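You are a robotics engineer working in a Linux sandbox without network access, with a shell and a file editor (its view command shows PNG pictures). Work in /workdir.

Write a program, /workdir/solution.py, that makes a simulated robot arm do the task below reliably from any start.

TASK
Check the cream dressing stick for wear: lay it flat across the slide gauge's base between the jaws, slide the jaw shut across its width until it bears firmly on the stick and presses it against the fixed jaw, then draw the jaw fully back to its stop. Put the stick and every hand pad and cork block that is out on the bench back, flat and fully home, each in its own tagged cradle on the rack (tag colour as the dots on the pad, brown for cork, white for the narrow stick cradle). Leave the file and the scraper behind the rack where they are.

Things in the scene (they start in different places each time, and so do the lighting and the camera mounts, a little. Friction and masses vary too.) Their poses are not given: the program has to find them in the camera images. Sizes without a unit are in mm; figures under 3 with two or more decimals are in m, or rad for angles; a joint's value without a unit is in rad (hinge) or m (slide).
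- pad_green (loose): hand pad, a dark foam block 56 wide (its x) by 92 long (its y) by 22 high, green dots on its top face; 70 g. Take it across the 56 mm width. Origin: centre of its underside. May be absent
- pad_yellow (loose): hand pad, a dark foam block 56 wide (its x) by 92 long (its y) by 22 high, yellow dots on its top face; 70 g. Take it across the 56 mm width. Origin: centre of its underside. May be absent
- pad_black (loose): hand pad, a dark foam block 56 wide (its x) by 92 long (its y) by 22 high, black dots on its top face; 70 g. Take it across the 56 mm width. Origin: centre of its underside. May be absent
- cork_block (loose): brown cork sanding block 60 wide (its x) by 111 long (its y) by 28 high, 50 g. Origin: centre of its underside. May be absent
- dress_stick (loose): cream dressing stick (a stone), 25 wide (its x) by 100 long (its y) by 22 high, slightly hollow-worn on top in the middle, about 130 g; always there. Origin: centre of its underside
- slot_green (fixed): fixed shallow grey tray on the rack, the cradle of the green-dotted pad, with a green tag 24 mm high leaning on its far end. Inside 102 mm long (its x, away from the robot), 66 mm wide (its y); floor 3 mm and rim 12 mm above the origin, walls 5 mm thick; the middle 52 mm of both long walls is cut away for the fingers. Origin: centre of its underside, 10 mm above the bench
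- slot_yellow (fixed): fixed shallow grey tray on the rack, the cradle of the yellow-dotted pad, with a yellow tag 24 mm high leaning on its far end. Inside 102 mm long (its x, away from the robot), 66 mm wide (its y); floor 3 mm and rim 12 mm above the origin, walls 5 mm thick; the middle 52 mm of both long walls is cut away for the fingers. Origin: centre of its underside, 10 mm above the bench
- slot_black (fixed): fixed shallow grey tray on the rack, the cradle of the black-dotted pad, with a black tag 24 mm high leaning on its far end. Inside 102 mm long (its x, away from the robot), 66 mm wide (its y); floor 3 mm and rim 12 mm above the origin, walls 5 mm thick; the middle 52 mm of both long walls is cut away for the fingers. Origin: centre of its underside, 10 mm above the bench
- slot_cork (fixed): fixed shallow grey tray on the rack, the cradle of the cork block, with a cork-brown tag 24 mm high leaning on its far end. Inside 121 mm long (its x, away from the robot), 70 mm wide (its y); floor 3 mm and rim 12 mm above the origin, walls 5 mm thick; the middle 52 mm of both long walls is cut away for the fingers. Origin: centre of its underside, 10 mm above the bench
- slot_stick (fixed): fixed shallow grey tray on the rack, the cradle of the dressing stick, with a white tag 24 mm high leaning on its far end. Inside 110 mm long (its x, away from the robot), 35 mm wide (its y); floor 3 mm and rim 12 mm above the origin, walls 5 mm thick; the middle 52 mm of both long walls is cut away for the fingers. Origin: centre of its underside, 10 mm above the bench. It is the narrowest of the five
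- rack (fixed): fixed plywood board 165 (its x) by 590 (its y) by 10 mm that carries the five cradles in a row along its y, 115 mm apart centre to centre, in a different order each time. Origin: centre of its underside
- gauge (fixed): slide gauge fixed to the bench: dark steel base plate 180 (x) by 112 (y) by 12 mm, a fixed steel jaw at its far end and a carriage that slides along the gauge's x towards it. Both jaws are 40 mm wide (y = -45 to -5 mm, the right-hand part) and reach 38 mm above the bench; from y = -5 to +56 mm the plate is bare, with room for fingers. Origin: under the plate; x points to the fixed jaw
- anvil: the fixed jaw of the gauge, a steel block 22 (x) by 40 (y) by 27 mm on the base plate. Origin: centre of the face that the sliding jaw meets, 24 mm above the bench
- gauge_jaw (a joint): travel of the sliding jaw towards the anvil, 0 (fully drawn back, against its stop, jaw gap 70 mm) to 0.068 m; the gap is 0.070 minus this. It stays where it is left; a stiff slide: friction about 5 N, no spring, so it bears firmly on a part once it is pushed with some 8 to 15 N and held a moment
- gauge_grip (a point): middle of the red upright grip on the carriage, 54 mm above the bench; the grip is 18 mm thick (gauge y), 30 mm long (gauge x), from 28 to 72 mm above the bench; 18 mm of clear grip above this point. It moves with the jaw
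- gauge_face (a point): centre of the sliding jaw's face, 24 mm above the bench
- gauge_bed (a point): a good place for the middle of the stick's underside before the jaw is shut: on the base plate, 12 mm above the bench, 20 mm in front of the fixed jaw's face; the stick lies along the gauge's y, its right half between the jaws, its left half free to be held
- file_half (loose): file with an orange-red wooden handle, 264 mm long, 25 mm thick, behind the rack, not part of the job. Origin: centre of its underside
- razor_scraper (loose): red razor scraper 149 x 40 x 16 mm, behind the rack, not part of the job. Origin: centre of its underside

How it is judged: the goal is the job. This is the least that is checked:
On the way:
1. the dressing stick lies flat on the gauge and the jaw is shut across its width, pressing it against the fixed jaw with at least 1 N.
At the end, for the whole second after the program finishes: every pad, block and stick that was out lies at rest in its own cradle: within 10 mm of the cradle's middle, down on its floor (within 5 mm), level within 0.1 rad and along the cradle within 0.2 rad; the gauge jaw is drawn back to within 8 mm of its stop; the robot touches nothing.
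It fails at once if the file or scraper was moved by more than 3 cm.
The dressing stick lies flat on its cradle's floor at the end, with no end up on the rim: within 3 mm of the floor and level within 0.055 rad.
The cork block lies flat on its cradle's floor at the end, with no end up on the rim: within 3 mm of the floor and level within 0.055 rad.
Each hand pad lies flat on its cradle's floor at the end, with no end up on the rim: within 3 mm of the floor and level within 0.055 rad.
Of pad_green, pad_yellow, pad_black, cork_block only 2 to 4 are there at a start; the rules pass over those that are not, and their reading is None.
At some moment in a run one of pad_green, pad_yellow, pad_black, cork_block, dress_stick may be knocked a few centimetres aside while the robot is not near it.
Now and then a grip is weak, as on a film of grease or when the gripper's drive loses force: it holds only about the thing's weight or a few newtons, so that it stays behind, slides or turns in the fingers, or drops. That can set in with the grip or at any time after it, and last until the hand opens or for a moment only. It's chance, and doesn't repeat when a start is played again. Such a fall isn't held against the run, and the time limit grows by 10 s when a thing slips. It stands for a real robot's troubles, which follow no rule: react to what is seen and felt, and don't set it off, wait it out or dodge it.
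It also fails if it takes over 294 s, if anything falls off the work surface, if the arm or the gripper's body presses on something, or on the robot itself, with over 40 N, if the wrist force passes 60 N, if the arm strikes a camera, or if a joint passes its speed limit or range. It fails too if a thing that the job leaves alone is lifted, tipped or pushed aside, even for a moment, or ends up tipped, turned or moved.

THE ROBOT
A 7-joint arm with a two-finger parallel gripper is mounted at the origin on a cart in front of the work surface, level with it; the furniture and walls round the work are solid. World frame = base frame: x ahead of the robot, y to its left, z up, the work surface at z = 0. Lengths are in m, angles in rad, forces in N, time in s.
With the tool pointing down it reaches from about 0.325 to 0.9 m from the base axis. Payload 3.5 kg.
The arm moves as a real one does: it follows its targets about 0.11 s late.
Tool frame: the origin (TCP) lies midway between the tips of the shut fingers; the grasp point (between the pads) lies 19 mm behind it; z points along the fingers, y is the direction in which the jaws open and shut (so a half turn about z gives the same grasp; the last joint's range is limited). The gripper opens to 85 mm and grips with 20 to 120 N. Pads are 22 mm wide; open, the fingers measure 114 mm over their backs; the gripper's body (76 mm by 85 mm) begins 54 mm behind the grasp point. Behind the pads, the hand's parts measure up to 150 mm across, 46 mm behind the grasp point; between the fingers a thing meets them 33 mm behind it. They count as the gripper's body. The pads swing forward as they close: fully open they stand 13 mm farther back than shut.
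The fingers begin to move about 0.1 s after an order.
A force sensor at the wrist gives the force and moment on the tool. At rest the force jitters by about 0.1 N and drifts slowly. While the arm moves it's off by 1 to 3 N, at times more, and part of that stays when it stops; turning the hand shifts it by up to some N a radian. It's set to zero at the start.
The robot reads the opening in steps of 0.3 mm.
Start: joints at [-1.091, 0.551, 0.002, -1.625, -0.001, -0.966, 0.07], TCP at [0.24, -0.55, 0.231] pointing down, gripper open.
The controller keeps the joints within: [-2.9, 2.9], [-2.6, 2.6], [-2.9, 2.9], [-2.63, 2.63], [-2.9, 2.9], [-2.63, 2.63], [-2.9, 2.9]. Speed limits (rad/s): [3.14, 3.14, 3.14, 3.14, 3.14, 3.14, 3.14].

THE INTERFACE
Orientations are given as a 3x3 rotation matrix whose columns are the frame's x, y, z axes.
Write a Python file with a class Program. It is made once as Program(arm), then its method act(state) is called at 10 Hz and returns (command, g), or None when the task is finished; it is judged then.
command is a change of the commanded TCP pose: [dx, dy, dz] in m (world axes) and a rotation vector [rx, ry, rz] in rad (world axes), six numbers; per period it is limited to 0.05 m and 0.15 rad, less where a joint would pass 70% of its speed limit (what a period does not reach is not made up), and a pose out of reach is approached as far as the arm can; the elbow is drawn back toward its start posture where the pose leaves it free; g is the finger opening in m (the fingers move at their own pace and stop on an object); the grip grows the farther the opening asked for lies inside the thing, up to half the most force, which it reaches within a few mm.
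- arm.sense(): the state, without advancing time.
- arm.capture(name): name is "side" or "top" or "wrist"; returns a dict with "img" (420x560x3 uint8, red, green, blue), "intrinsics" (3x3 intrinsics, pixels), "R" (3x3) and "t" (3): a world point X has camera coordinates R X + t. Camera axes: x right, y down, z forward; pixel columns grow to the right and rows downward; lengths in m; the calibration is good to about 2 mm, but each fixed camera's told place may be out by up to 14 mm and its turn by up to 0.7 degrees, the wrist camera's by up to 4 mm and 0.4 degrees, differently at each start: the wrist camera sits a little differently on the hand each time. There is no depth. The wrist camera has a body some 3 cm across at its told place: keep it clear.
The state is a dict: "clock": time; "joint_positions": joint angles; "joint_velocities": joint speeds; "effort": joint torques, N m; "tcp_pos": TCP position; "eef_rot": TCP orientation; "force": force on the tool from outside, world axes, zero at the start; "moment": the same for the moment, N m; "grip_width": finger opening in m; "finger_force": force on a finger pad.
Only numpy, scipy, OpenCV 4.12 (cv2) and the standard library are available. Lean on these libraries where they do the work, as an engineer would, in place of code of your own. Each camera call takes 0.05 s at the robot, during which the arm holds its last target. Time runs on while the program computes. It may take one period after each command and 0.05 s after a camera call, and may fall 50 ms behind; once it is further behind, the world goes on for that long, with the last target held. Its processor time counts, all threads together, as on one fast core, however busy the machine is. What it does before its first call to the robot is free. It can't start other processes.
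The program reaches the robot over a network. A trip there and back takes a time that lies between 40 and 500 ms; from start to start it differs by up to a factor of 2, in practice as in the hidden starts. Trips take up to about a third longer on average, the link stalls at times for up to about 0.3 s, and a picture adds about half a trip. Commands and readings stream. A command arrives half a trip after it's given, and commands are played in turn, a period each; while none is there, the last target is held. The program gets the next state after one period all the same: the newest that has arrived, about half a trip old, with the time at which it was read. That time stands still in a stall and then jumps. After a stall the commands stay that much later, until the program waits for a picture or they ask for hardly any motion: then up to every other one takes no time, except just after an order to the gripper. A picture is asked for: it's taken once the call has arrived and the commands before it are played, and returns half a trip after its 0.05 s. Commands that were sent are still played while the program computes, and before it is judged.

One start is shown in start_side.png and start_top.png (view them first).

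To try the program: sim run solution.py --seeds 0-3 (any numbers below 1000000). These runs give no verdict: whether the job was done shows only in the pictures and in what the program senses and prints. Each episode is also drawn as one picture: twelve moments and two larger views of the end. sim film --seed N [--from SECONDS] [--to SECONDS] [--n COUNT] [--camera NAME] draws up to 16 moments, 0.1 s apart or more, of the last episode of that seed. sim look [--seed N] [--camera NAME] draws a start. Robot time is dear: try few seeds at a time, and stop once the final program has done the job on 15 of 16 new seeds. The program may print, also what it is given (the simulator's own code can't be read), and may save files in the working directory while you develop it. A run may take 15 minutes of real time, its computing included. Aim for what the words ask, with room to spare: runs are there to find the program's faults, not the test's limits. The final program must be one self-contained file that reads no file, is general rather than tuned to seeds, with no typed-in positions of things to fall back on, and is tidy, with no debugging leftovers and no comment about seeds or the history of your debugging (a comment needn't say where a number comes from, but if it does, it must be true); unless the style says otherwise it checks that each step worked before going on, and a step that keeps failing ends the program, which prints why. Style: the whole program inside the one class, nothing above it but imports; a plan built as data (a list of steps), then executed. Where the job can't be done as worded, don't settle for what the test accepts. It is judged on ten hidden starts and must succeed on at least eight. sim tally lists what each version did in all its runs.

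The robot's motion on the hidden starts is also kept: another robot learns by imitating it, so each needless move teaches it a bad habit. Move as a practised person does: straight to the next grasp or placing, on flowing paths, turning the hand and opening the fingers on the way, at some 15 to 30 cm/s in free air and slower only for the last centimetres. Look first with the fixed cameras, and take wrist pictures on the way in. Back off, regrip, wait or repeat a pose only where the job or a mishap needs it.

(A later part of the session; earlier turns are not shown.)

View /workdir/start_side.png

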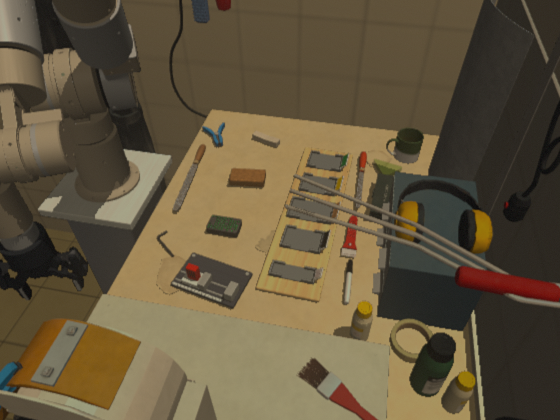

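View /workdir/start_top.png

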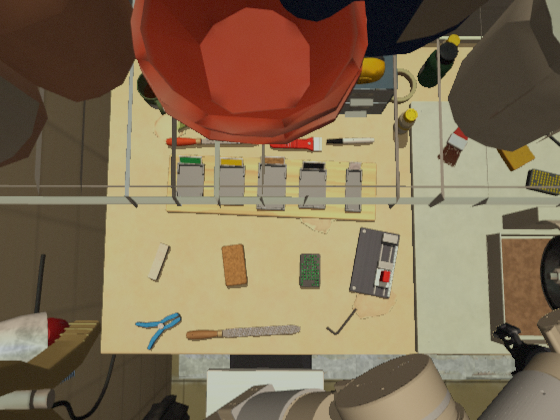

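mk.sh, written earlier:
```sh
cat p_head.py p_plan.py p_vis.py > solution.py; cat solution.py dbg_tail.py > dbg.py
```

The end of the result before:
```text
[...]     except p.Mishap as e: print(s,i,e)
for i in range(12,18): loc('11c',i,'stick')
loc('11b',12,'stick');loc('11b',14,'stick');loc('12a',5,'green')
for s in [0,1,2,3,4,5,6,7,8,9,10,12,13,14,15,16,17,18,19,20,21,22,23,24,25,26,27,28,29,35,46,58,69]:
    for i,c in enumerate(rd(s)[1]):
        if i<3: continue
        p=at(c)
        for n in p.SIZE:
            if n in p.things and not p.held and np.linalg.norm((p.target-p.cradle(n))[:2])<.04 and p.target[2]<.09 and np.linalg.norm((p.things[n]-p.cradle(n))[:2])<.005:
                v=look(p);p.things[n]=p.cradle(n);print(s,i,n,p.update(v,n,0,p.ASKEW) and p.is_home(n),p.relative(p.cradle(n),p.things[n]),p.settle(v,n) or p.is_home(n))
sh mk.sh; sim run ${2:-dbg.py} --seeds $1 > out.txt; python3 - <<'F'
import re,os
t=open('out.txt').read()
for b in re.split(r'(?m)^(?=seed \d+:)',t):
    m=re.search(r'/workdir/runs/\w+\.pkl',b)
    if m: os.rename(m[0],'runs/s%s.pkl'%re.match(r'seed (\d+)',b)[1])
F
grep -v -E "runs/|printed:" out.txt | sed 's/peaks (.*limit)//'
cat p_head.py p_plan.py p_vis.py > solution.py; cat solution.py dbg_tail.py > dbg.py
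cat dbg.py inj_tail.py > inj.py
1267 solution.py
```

```bash
cd /workdir && sed -n 283,503p solution.py
```

```bash
cd /workdir && cat ru.py dbg_tail.py; ls t2*.py; cat t25.py 2>/dev/null; cat t26.py 2>/dev/null
```

```text
        yield from self.move(self.compose(self.target, self.pose(z=0.04)), self.GENTLE)
        self.things["stick"] = self.pose(spot[0] + 0.018, spot[1], 0, -np.pi / 2)

    def put(self, name, fixture, place):
        """Carry the held thing to place(), look at both there, set it down and open the fingers."""
        size = self.SIZE[name]
        yield from self.go_over(self.hand_for(self.above(place(), self.CARRY), self.in_hand))
        yield from self.look()
        if fixture not in self.measured:
            yield from self.go_over(self.target + self.pose(y=-0.05 * np.sign(self.target[1]), z=0.05))
            yield from self.look()
            if fixture not in self.measured:
                raise self.Mishap(f"the {fixture} is not in sight")
            yield from self.go_over(self.hand_for(self.above(place(), self.CARRY), self.in_hand))
        self.check_hold()
        opening = size[1] + 0.016
        goal = self.hand_for(place(), self.in_hand)
        lean = np.clip(goal[4], -0.3, self.LEANS[-1])
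        goal[4] = lean if self.rehearse([np.r_[goal[:4], lean, 0]]) > -0.01 else self.target[4]
        underside = self.to_world(self.compose(goal, self.in_hand), self.corners(size)[::2])
        goal[:2] += place()[:2] - underside[:, :2].mean(0)
        goal[2] += place()[2] + 0.0007 - underside[:, 2].min()
        goal[2] += max(0.0, self.lift_needed([goal], (size[1], opening), name) - 0.002)
        speed = self.SLOW if self.held_width < size[1] + 0.0005 else self.SLOW / 2   # wedged, it lands early
        yield from self.move(self.above(goal, goal[2] + 0.034), self.SLOW * 2,
                             self.above(goal, goal[2] + 0.013), speed * 2, goal, speed, touch=6.0)
        yield from self.release(opening)

    def draw_clear(self, name, place, offsets):
        """Draw a thing to the right with two fingertips, from under the wall tools or off a neighbour.

        The tips go behind its left side or, where there is no room for them, press on its top.
        """
        _, width, height = self.SIZE[name]
        start = self.facing(self.things[name], 0)
        for bite in (0.014, 0.011, 0.008, 0.0):
            behind = self.hook(name, start, 0.006, bite)
            if self.lift_needed([behind], (self.HOOK_OPENING,), name) < 0.001:
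                break
        gap = 0.0 if bite else -width / 2
        first = self.hook(name, start, gap, bite)
        if self.rehearse([first]) < -0.02:
            raise self.Mishap("it lies too near the wall")
        for y in np.arange(min(start[1] - 0.03, 0.22), start[1] - 0.28, -0.02):
            end = self.pose(start[0], y, start[2], np.clip(-0.15, start[3] - 0.6, start[3] + 0.6) if bite else start[3])
            last = self.hook(name, end, gap, bite, end[3] if bite else None)
            away = last + self.pose(y=0.004, z=0.008)
            if self.plan_grasp(name, end, place, offsets[:1], 0.02, 0.3, [first, last, away])[0] is not None:
                break
        else:
            raise self.Mishap("there is no room to draw it clear")
        if bite:
            yield from self.move(self.above(behind, height + 0.03), self.NEAR, self.above(behind, 0.036), self.NEAR,
                                 behind, self.GENTLE, first, self.SLOW, last, self.NEAR, away, self.SLOW, limit=10.0)
        else:
            yield from self.move(self.above(first, height + 0.02), self.NEAR, first - self.pose(z=0.0015), self.SLOW)
            yield from self.drag(last, 5.0)
        self.things[name] = end

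    def drag(self, goal, force):
        """Move level towards a pose while the fingertips bear down with about the given force."""
        while self.target[2] > goal[2] - 0.008:
            way = (goal - self.target)[:2]
            left = np.linalg.norm(way)
            if left < 0.001:
                return
            bearing = (self.state["force"] - self.free_force)[2]
            step = self.pose(z=-0.0002)
            if bearing > 1.5:
                step = self.pose(*way * min(1.0, 0.004 / left), 0.00002 * (bearing - force))
            yield self.command(self.target + step)

    def hook(self, name, pose, gap, bite=0.014, yaw=None):
        """The hand leaning over a thing from the right, its fingertips a gap behind the left side."""
        _, width, height = self.SIZE[name]
        pose = self.facing(pose, 0)
        yaw = max(pose[3], 0.05) if yaw is None else yaw
        side = (width / 2 + 0.033 * abs(np.sin(pose[3] - yaw))) / max(np.cos(pose[3] - yaw), 0.8)
        tip = self.pose(0, side + gap + bite * np.tan(self.HOOK_LEAN), height - bite, -np.pi / 2, self.HOOK_LEAN)
        tip = self.compose(self.pose(*pose[:3], yaw), tip)
        return self.compose(tip, self.pose(-0.011, 0, -self.tip_setback(self.HOOK_OPENING)))

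    def plan_grasp(self, name, pose, place, offsets, margin, least_lean=0.0, via=()):
        """The most upright grasp that suits both the thing and its place, and the opening for it.

        Nones if the thing has to be drawn clear first.
        """
        width = self.SIZE[name][1]
        pose = self.facing(pose, -0.6)
        pose[5] = np.clip(pose[5], -0.55, 0.55) * (name != "stick")   # its outline hides which way it rolled
        can_draw = pose[2] < 0.004 and pose[1] > self.gauge[1] + 0.15
        best = None, None, -np.inf

        def grasp_at(offset, lean):
            hand = self.compose(pose, self.pose(offset - 0.008 * lean, pitch=lean))
            tip = 0.011 * np.sin(abs(hand[4])) - self.tip_setback(width) * np.cos(hand[4])
            return self.raised(self.pose(*hand[:4], min(hand[4], self.LEANS[-1]), hand[5]), 0.003 + tip)

        for lean in [lean for lean in self.LEANS if lean >= least_lean]:
            grasp = grasp_at(offsets[0], lean)
            end = self.hand_for(place, self.squared(grasp, pose))
            stops = [self.approach(grasp), grasp, self.above(grasp, self.CARRY), self.above(end, self.CARRY),
                     end, self.above(end, self.CARRY), self.above(end, self.HOVER)]
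            room = self.rehearse(stops, via) - margin
            if room < (0.0 if can_draw else -0.025):
                continue
            for offset, play in product(offsets, (0.02, 0.012, 0.006)):
                grasp = grasp_at(offset, lean)
                end = self.hand_for(place, self.squared(grasp, pose))
                lift = max(0.0, self.lift_needed([grasp, end], (width, width + play), name))
                grasp = self.raised(grasp, lift)
                merit = 0.3 * play - lift - 0.2 * abs(offset - offsets[0]) - 0.01 * lean + min(room, 0.0)
                if merit > best[2] and self.purchase(name, pose, grasp) > 0.006:
                    best = grasp, width + play, merit
                if lift < 0.001:
                    break
            if best[0] is not None and room >= 0:
                break
        if best[0] is None and not can_draw and not via:
            raise self.Mishap("there is no room to grasp it")
        return best[:2]

    def squared(self, hand, pose):
        """A thing's pose in the hand, once the fingers have centred it and squared it up."""
        return self.relative(hand, self.facing(pose, hand[3])) * [1, 0, 1, 0, 1, 0]

    def purchase(self, name, pose, grasp):
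        """How far the fingertips reach down a thing's sides."""
        tips = self.to_world(self.relative(pose, grasp), self.hand_points(self.SIZE[name][1]))
        return self.SIZE[name][2] - tips[:, 2].min()

    def approach(self, grasp):
        """Where the hand looks at a thing from: above the grasp and part of the way up its lean."""
        back = self.matrix(grasp)[:3, 2]
        return self.above(grasp + np.r_[0.05 * back, 0, 0, 0], max(self.HOVER, grasp[2] + 0.06))

    def raised(self, hand, rise):
        """The hand higher up, the same thing still midway between its fingers."""
        across = self.matrix(hand)[:3, 1]
        up = [0, 0, 1] - across * across[2]
        return hand + self.pose(*up * rise / up[2])

    def hand_for(self, pose, in_hand):
        return self.pose_of(self.matrix(pose) @ np.linalg.inv(self.matrix(in_hand))) * [1, 1, 1, 1, 1, 0]

    @staticmethod
    def above(pose, z):
        return np.r_[pose[:2], z, pose[3:]]

    # ------------------------------------------------------------------ looking on the way

    def look(self):
        """Take a wrist picture, and correct the held thing, the rack and the gauge by it."""
        yield from self.wait(1)
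        view = self.view("wrist")
        self.state = self.arm.sense()
        if self.hurried or np.linalg.norm((view.hand - self.target)[:3]) > 0.008:
            yield from self.wait(4)
            self.target, self.hurried = self.hand(), False
        self.free_force = np.array(self.state["force"])
        if self.held in self.things:
            self.fit_held(view)
        fixtures = SimpleNamespace(**{**vars(view), "free": view.free.copy()})
        for name, pose in self.things.items():
            self.hide(fixtures, pose, self.corners(self.SIZE[name], 0.002))
        for name, fit in (("rack", self.fit_rack), ("gauge", self.fit_gauge)):
            known = name in self.measured
            pose, seen, agree = fit(fixtures, getattr(self, name), (0.002, 0.002, 0, 0.003, 0, 0) if known
                                    else (0.01, 0.01, 0, 0.01, 0, 0), (16, 8, 3) if known else (45, 20, 8, 3))
            if agree.sum() > max(28, 0.6 * seen.sum()):
                self.learn(name, pose)
        travel = self.fit_travel(view, self.gauge) if "gauge" in self.measured else None
        if travel is not None:
            self.travel = travel
        return view

    def learn(self, fixture, pose):
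        """Take a fixture's new pose; what only the fixed cameras have seen shifts with it."""
        shift = (pose - getattr(self, fixture)) * [1, 1, 0, 0, 0, 0]
        for name, other in {"rack": self.rack, "gauge": self.gauge, **self.things}.items():
            if name not in self.measured:
                other += shift
        setattr(self, fixture, pose)
        self.measured.add(fixture)

    def fit_held(self, view):
        """Measure how the held thing sits in the fingers, where it may have slid or turned."""
        def fit(guess, spread):
            local = SimpleNamespace(**{**vars(view), "T": view.T @ self.matrix(view.hand) @ self.matrix(guess)})
            local.eye = np.linalg.inv(local.T)[:3, 3]
            slip = self.find(local, self.held, self.pose(), 0, spread)
            return None if slip is None else self.compose(guess, slip * [1, 1, 1, 0, 1, 0])

        seen = fit(self.in_hand, (0.01, 0.001, 0, 0.02, 0, 0))
        if seen is None or np.linalg.norm((seen - self.in_hand)[:3]) > 0.003:
            pivot = self.pose(z=0.012)
            for angle in (0, -0.35, 0.35, -0.7, 0.7):
                guess = self.compose(pivot + self.pose(pitch=angle), self.in_hand - pivot)
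                seen = fit(guess, (0.005, 0.001, 0.002, 0.02, 0.1, 0))
                if seen is not None:
                    break
        if seen is not None:
            self.in_hand = seen
        self.things[self.held] = self.compose(view.hand, self.in_hand)

    def update(self, view, name, reach, spread):
        pose = self.find(view, name, self.things[name] * [1, 1, 1, 1, 0, 0], reach, spread)
        if not self.is_ours(pose):
            return False
        self.things[name] = pose
        self.measured.add(name)
        return True

    def is_ours(self, pose):
        """A match that lies under the bench or behind the rack is no thing of the job."""
        return pose is not None and pose[2] > -0.012 and self.relative(self.rack, pose)[0] < self.BOARD[0] / 2 - 0.01

    def locate(self, name):
        """Measure a thing and its neighbours from here or, if it is gone, from higher up."""
        view = yield from self.look()
        x, y = np.clip(self.things[name][:2], (0.46, -0.25), (0.66, 0.03))
```

```text
from util import *
import sys,re,os
from types import SimpleNamespace as NS
from solution import Program
def rd(seed):
    f=open('/workdir/runs/s%s.pkl'%seed,'rb');L=[];P=[]
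    try:
        while 1: k,d=pickle.load(f);(L if k=='log' else P).append(d)
    except Exception: pass
    return L,P
def at(c):
    p=Program(NS(capture=lambda n:c,sense=lambda:c["st"]));vars(p).update(pickle.loads(c['snap']));return p
def look(p):
    g=p.look()
    try:
        while 1: next(g)
    except StopIteration as e: return e.value

import pickle as _pk, time as _tm, zlib as _zl
_Base=Program
class Program(_Base):
    def __init__(s,arm):
        s._log=[];s._pics=[];s._f=None;o=s
        class A:
            def capture(a,n):
                c=arm.capture(n);d=dict(c,name=n,st=o.state,snap=_pk.dumps({k:v for k,v in vars(o).items() if k[0]!='_' and k not in('arm','commands')}))
                if o._f is None:
                    nm='/workdir/runs/%x.pkl'%(_tm.time_ns()//1000);o._f=open(nm,'wb');print(nm)
                _pk.dump(('pic',d),o._f);return c
            def sense(a): return arm.sense()
        super().__init__(A());np.set_printoptions(precision=4,suppress=True,linewidth=160)
    def act(s,st):
        r=super().act(st)
        _pk.dump(('log',(st,s.target,s.opening,s.held)),s._f);s._f.flush()
        return r
t2.py
t20.py
t21.py
t22.py
t23.py
t24.py
t25.py
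t26.py
from ru import *
from multiprocessing import Pool
np.set_printoptions(precision=2,suppress=True,linewidth=200)
def ft(p,v,x):
    sz=p.SIZE['stick'];px=p.project(v,p.to_world(x,p.face(sz)));px=px[p.sample(v.free,px)>.99]
    e=p.outline(v,x,sz)[:,0];a,b=(p.project(v,p.to_world(x,e*f)) for f in ([.9,.6,1],[1.1,1.4,1]));ok=p.sample(v.free,b)>.99
    return np.mean(p.sample(p.likeness(v,'stick'),px)>.1),np.percentile((p.sample(v.light,a)-p.sample(v.light,b))[ok],75),np.percentile(p.sample(v.light,px),80),x[2]*100
def g(s):
    T=[];F=[]
    for i,c in enumerate(rd(s)[1]):
        if i<3: continue
        p=at(c);v=look(p);n='stick';x=p.things[n].copy()
        if np.linalg.norm((x-p.target)[:2])<.08 or p.target[2]>.2:
            y=p.find(v,n,x,0,p.FLAT)
            if y is not None and np.linalg.norm((y-x)[:2])<.02: T.append(ft(p,v,y))
        if p.held: continue
        p.hide(v,x,p.corners(p.SIZE[n],.03));p.things[n]=p.pose(*p.target[:2]);r=.16 if p.target[2]>.2 else .09
        if (p.lies_tipped(v,n,r) or p.update(v,n,r,p.FLAT) or p.update(v,n,r,p.ASKEW)) and np.linalg.norm((p.things[n]-x)[:2])>.05: F.append(ft(p,v,p.things[n]))
    return T,F
R=Pool(4).map(g,list(range(10))+[12,14,15,17,18,19,20,21,23,24,25,26,27,28,29,35,46,58,69,103]);T,F=(np.array(sum([r[k] for r in R],[])) for k in (0,1))
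print(len(T),len(F));print(np.sort(T,0)[:8].T);print(F[np.argsort(-F[:,0])])
from ru import *
np.set_printoptions(precision=3,suppress=True)
g=lambda a:np.uint8(np.clip(a,0,1)*255)[...,None].repeat(3,2);ims=[]
for s,i in (('301a',18),('301a',19),('301a',20),(19,14)):
    c=rd(s)[1][i];p=at(c);v=look(p);E=[];o=p.snap_solid
    p.snap_solid=lambda v,l,e,*a:(E.append(l),o(v,l,e,*a))[1];p.find(v,'stick',p.things['stick'] if p.held else p.cradle('stick'),0,p.FLAT)
    ims+=[cv2.resize(a[40:360,200:360],None,fx=2,fy=2) for a in (c['img'],g(v.blue*3),g(E[0]))]
save('a',grid(ims,6))
for s in ['301a',0,1,2,3,4,5,6,7,8,9,12,14,15,17,19,20,21,23,24,25,26,27,28,29,35,46,58,69,103]:
    for i,c in enumerate(rd(s)[1]):
        if i<3: continue
        p=at(c);x=p.cradle('stick')
        if not p.held and np.linalg.norm((p.target-x)[:2])<.04 and p.target[2]<.09:
            v=look(p);f=lambda P:np.median(p.sample(v.blue,p.project(v,p.to_world(x,P))))
            print(s,'%.3f %.3f'%(f(p.face(p.SIZE['stick'])),f(p.lattice(np.linspace(-.04,.04,20),[-.02,.02],[0]))),end=' | ');break
```

```bash
cd /workdir && export OMP_NUM_THREADS=1 && sh mk.sh && cat > t27.py <<'E'
from ru import *
np.set_printoptions(precision=3,suppress=True,linewidth=200)
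def q(p,v,pose):
    size=p.SIZE['stick'];px=p.project(v,p.to_world(pose,p.face(size)));px=px[p.sample(v.free,px)>.99];lev=np.median(p.sample(v.cream,px))
    al=np.clip(1.1-abs(v.cream-lev)/.1,0,1)
    e=p.outline(v,pose,size)[:,0];b=p.project(v,p.to_world(pose,e*[1.06,1.3,1]));b=b[p.sample(v.free,b)>.99]
    return np.percentile(p.sample(al,b),[10,25,50,75])
for s,r in (('301a',range(18,38)),('11c',range(12,18)),('11b',[12,14]),(19,[14])):
    P=rd(s)[1]
    for i in r:
        if i>=len(P): break
        p=at(P[i]);v=look(p);x=p.things['stick']*[1,1,1,1,0,0];o=[]
        for sp in (p.FLAT,p.ASKEW):
          for d in (0,1.3):
            y,a=p.fit_plain(v,'stick',p.SIZE['stick'],x,sp,d);o.append('%.2f %s'%(a,np.round(p.relative(p.cradle('stick'),y)*[1e3,1e3,1e3,100,100,100]).astype(int)))
        print(s,i,p.held,q(p,v,y),*o,sep=' | ')
E
python3 t27.py
```

```text
301a | 18 | stick | [0.    0.    0.    0.003] | 0.67 [ 0 -1 43 -1  0  0] | 1.00 [ 0 -1 43  0  0  0] | 1.00 [  5  -3  49  -2 -11  -4] | 1.00 [-1 -2 41  0  1 -5]
301a | 19 | None | [0.    0.    0.076 0.505] | 0.58 [-3  6  0  4  0  0] | 1.00 [-3  2  0  0  0  0] | 0.87 [-17   0  19  -7 -67   0] | 0.90 [ 10   2  21   1 -27   4]
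301a | 20 | None | [0.    0.    0.713 0.897] | 0.50 [ -2   0   0 -10   0   0] | 0.98 [-1  2  0  0  0  0] | 0.00 [ 19 -70  -2  23 -17   8] | 0.98 [-2  2 -2  0 -3 -3]
301a | 21 | None | [0.    0.    0.573 0.95 ] | 0.85 [-1  1  0 -2  0  0] | 0.77 [-1  1  0 -1  0  0] | 0.87 [ -2   3  -1 -10 -13   9] | 1.00 [-2 14 -3 -5 -9 40]
301a | 22 | None | [0.    0.    0.748 0.888] | 0.55 [ 8  2  9 -1  0  0] | 0.82 [3 3 9 1 0 0] | 0.80 [ 34   4  51   8 -47   1] | 0.98 [ 0  3  2  0 -5 -1]
301a | 23 | stick | [0.    0.    0.168 0.271] | 1.00 [-6 -1 45 -3  0  0] | 1.00 [-6 -1 45 -3  0  0] | 0.94 [-3 -3 49 -3 -4 -9] | 1.00 [-10  -1  39  -2   2  -6]
301a | 24 | None | [0.    0.    0.    0.399] | 0.48 [-10   6   0   3   0   0] | 0.88 [-10   3   0  -5   0   0] | 0.88 [ -3   0  28  -9 -38  -2] | 0.90 [ 10   2  27  -2 -17   3]
301a | 25 | None | [0.    0.    0.509 0.813] | 0.53 [-10   3   0  -4   0   0] | 0.88 [-10   3   0  -5   0   0] | 0.47 [-29  -7   0   5 -66   4] | 0.95 [-9  2  5 -5  5 -1]
301a | 26 | stick | [0.    0.088 0.301 0.482] | 0.00 [-11  17  42  18   0   0] | 0.00 [-11  -5  42  -4   0   0] | 0.00 [-16   8  44  -3   8  22] | 0.00 [-12   7  43  -8   2  24]
301a | 27 | None | [0.    0.    0.    0.003] | 0.00 [3 5 0 4 0 0] | 0.00 [0 5 0 5 0 0] | 0.65 [ 57  -2  48   0 -38   0] | 0.00 [64 -4 46  0 -9 -4]
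301a | 28 | None | [0. 0. 0. 0.] | 0.00 [  2  -1   0 -21   0   0] | 0.00 [ -1  -1   0 -19   0   0] | 0.00 [ 35  -5  56  -3 -44 -13] | 0.00 [ 65  -4  62   1 -18  -2]
301a | 29 | stick | [0.    0.    0.302 0.904] | 0.96 [ 7 -2 48 -3  0  0] | 0.96 [ 7 -2 48 -3  0  0] | 1.00 [  9  -5  55  -1   8 -10] | 0.86 [ 1  0 38 -1  7 -3]
301a | 30 | None | [0.    0.    0.    0.784] | 0.43 [-6  6  0  5  0  0] | 0.88 [-5  3  0 -1  0  0] | 0.00 [-26   5  20  13 -72  56] | 0.97 [  7   3  23   1 -17   4]
301a | 31 | None | [0.    0.1   0.591 0.864] | 0.40 [-5  2  0 -4  0  0] | 0.87 [-5  3  0 -1  0  0] | 0.45 [-30  -8   2   6 -71  -2] | 0.98 [-4  2  5 -1  5  0]
301a | 32 | stick | [0. 0. 0. 0.] | 0.62 [18 -2 40 -5  0  0] | 0.61 [18  0 40 -1  0  0] | 0.85 [ 26  -5  47   1 -22  -6] | 0.85 [ 20  -1  38   0 -13   4]
301a | 33 | None | [0.    0.    0.082 0.627] | 0.53 [ 1  7  0 -1  0  0] | 1.00 [ 0  3  0 -2  0  0] | 0.73 [68  0 51  0 -5  8] | 0.93 [ 12   3  13   0 -18  -2]
301a | 34 | None | [0.    0.364 0.828 0.928] | 0.53 [  4   1   0 -10   0   0] | 0.93 [ 3  3  0 -2  0  0] | 0.00 [-29  39   1 -14  -8  -2] | 0.98 [ 2  4 -2 -2 -5  2]
301a | 35 | None | [0.    0.    0.512 0.926] | 0.90 [ 2  2  0 -4  0  0] | 0.78 [ 3  2  0 -3  0  0] | 0.88 [ 15 -15  35 -12 -14  32] | 1.00 [  3  14  -1 -11 -17  40]
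301a | 36 | None | [0.    0.427 0.768 0.903] | 0.58 [16  1  9 -3  0  0] | 0.80 [ 6  2  9 -1  0  0] | 0.00 [ -4  -5  12   8 -65  13] | 0.95 [ 1  4 -3 -2 -4  4]
301a | 37 | stick | [0.    0.    0.    0.061] | 0.00 [ 1 -5 43  3  0  0] | 0.00 [ 1 -5 43  3  0  0] | 0.00 [ 4 -5 41  4 -9  0] | 0.00 [ 16  -4  42   2 -14   0]
11c | 12 | None | [0. 0. 0. 0.] | 0.70 [ -3   0   0 -10   0   0] | 0.82 [-4  3  0 -4  0  0] | 0.95 [  6  -3  25  -6 -32 -14] | 0.97 [ -6  -4  -4  -5  -1 -38]
11c | 13 | None | [0.    0.    0.35  0.976] | 0.88 [31 -2 41 -4  0  0] | 0.83 [31 -2 41 -5  0  0] | 0.88 [30 -3 38 -4 14  0] | 0.00 [-66   8  28  -7  10  14]
11c | 14 | None | [0.    0.    0.098 0.978] | 0.90 [32 -3 43 -5  0  0] | 0.80 [32 -3 43 -4  0  0] | 0.85 [30  1 38 -4 11 17] | 0.00 [-55   7  30  -6   5  19]
11c | 15 | None | [0.    0.009 0.305 0.993] | 0.88 [33 -2 42 -5  0  0] | 0.87 [32 -2 42 -4  0  0] | 0.90 [30 -3 36 -4 11 -2] | 0.00 [-61   8  28  -7   3  16]
11c | 16 | None | [0. 0. 0. 0.] | 0.70 [-1 -2 16 -5  0  0] | 0.48 [-1  2 16 -5  0  0] | 1.00 [ -1  -5   5  -3 -11 -26] | 1.00 [ -2  -5   1  -3   0 -31]
11c | 17 | None | [0.    0.    0.414 0.975] | 0.82 [ 5 -2 32 -2  0  0] | 0.48 [ 6  3 32 -3  0  0] | 0.88 [10 -3 56 -2  4  7] | 0.88 [  6   2 -18  -2 -20   1]
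11b | 12 | None | [0. 0. 0. 0.] | 0.70 [ -3   1   0 -11   0   0] | 0.80 [-3  3  0 -4  0  0] | 1.00 [ -1  -3   5  -5  -6 -28] | 1.00 [ -4  -4   1  -5   1 -34]
11b | 14 | None | [0. 0. 0. 0.] | 1.00 [-3 -4  0  1  0  0] | 0.98 [-3 -4  0  1  0  0] | 1.00 [-4 -4 -2  1 -3  0] | 1.00 [-6 -4 -5  1  3  0]
19 | 14 | None | [0.    0.    0.    0.301] | 1.00 [ 1  0  0 -1  0  0] | 1.00 [ 1  0  0 -1  0  0] | 0.90 [ 10   1  30   1 -43   0] | 1.00 [ 1  0  0 -1 -2 -1]
```

```bash
cd /workdir && export OMP_NUM_THREADS=1 && cat > t28.py <<'E'
from ru import *
def loc(s,i,n='stick'):
    p=at(rd(s)[1][i]);o=p.fit_plain;L=[]
    def f(v,n,sz,x,sp,d):
        y,a=o(v,n,sz,x,sp,d)
        if sz==p.SIZE[n] and n=='stick':L.append('%s%.2f %s'%('B' if d else 'C',a,np.round(p.facing(p.relative(p.cradle('stick'),y),0)*[1e3,1e3,1e3,100,100,100]).astype(int)))
        return y,a
    p.fit_plain=f
    try: list(p.locate(n));print(s,i,p.is_home(n),*L[:10])
    except p.Mishap as e: print(s,i,e)
for i in range(12,18): loc('11c',i)
loc('11b',12)
for i in (20,22,25,31,34,36): loc('301a',i)
E
python3 t28.py
```

```text
11c 12 False C0.68 [ -3   0   0 -10   0   0] B0.78 [-3  3  0 -4  0  0] C0.98 [  5  -3  23  -6 -31 -11] C0.98 [  5  -1  21  -6 -29  -6] C0.98 [  5  -2  22  -6 -29  -7]
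11c 13 False
11c 14 False
11c 15 False
11c 16 True
11c 17 True
11b 12 False C0.72 [ -3   0   0 -11   0   0] B0.78 [-3  3  0 -4  0  0] C0.97 [  7  -3  23  -6 -25 -17] C0.98 [  7  -3  23  -6 -25 -17] C1.00 [  7  -3  22  -6 -25 -16]
301a 20 True C0.50 [-2  0  0 -9  0  0] B0.98 [-1  2  0  0  0  0] C0.73 [ 24   4  40   2 -37  45] B0.98 [-2  1 -1  0 -3 -6] C0.70 [ 13   6  34   4 -39  77] B0.98 [ 1  2  3  0 -7 -1] C0.83 [ 23   4  39   3 -36  44] B0.98 [ 1  2  3  0 -7 -2]
301a 22 False C0.55 [ 8  1  9 -8  0  0] B0.88 [11  3  9  0  0  0] C0.90 [ 47   3  54   5 -31  -5] B0.68 [ 29   2  25   8   0 -10] C0.90 [ 48   3  55   5 -32  -6] B0.72 [29  3 25  8  0 -9] C0.90 [ 48   3  54   5 -32  -5] B0.67 [ 29   2  25   8   0 -10]
301a 25 False C0.38 [-17  -1   0 -18   0   0] B0.38 [-13  -1   0 -20   0   0] C0.53 [-10   3   0  -4   0   0] B0.88 [-10   3   0  -5   0   0] C0.72 [ 26  -4  50  -8 -35   0] B0.72 [ 24  -3  48  -8 -33   0] C0.75 [ 23  -3  47  -8 -33   3] B0.68 [ 21  -2  44  -8 -31   2] C0.75 [ 26  -4  51  -8 -36   1] B0.65 [ 23  -3  46  -8 -32   2]
301a 31 False C0.38 [-11  -3   0 -15   0   0] B0.40 [-11  -1   0 -19   0   0] C0.40 [-5  2  0 -4  0  0] B0.87 [-5  3  0 -1  0  0] C0.67 [ 27  -4  47  -4 -34  -1] B0.98 [-3  2  6 -1  4  1] C0.65 [ 27  -4  49  -3 -38  -3] B0.98 [-3  2  5 -1  4  0] C0.70 [ 28  -4  50  -6 -39   2] B0.98 [-3  2  6 -1  4  1]
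301a 34 False C0.45 [  4   2   0 -13   0   0] B0.93 [ 3  3  0 -2  0  0] C0.00 [ 31   5  38   2 -34  67] B0.87 [  7   3   6  -1 -12   1] C0.80 [ 32   2  43   3 -39  31] B0.87 [  7   4   5  -1 -12   2] C0.77 [ 32   2  42   3 -39  31] B0.85 [  7   4   6  -1 -13   2]
301a 36 False C0.43 [23  4  9  6  0  0] B0.80 [23  2  9 -1  0  0] C0.85 [ 36  -6  45   2 -37 -20] B0.85 [ 34   3  31   2 -15  10] C0.87 [ 38   3  43   2 -29  42] B0.00 [ 34   5  40   2 -29  65] C0.80 [ 33  -6  30   7 -10 -37] B0.83 [29  2 24  2 -7 -5]
```

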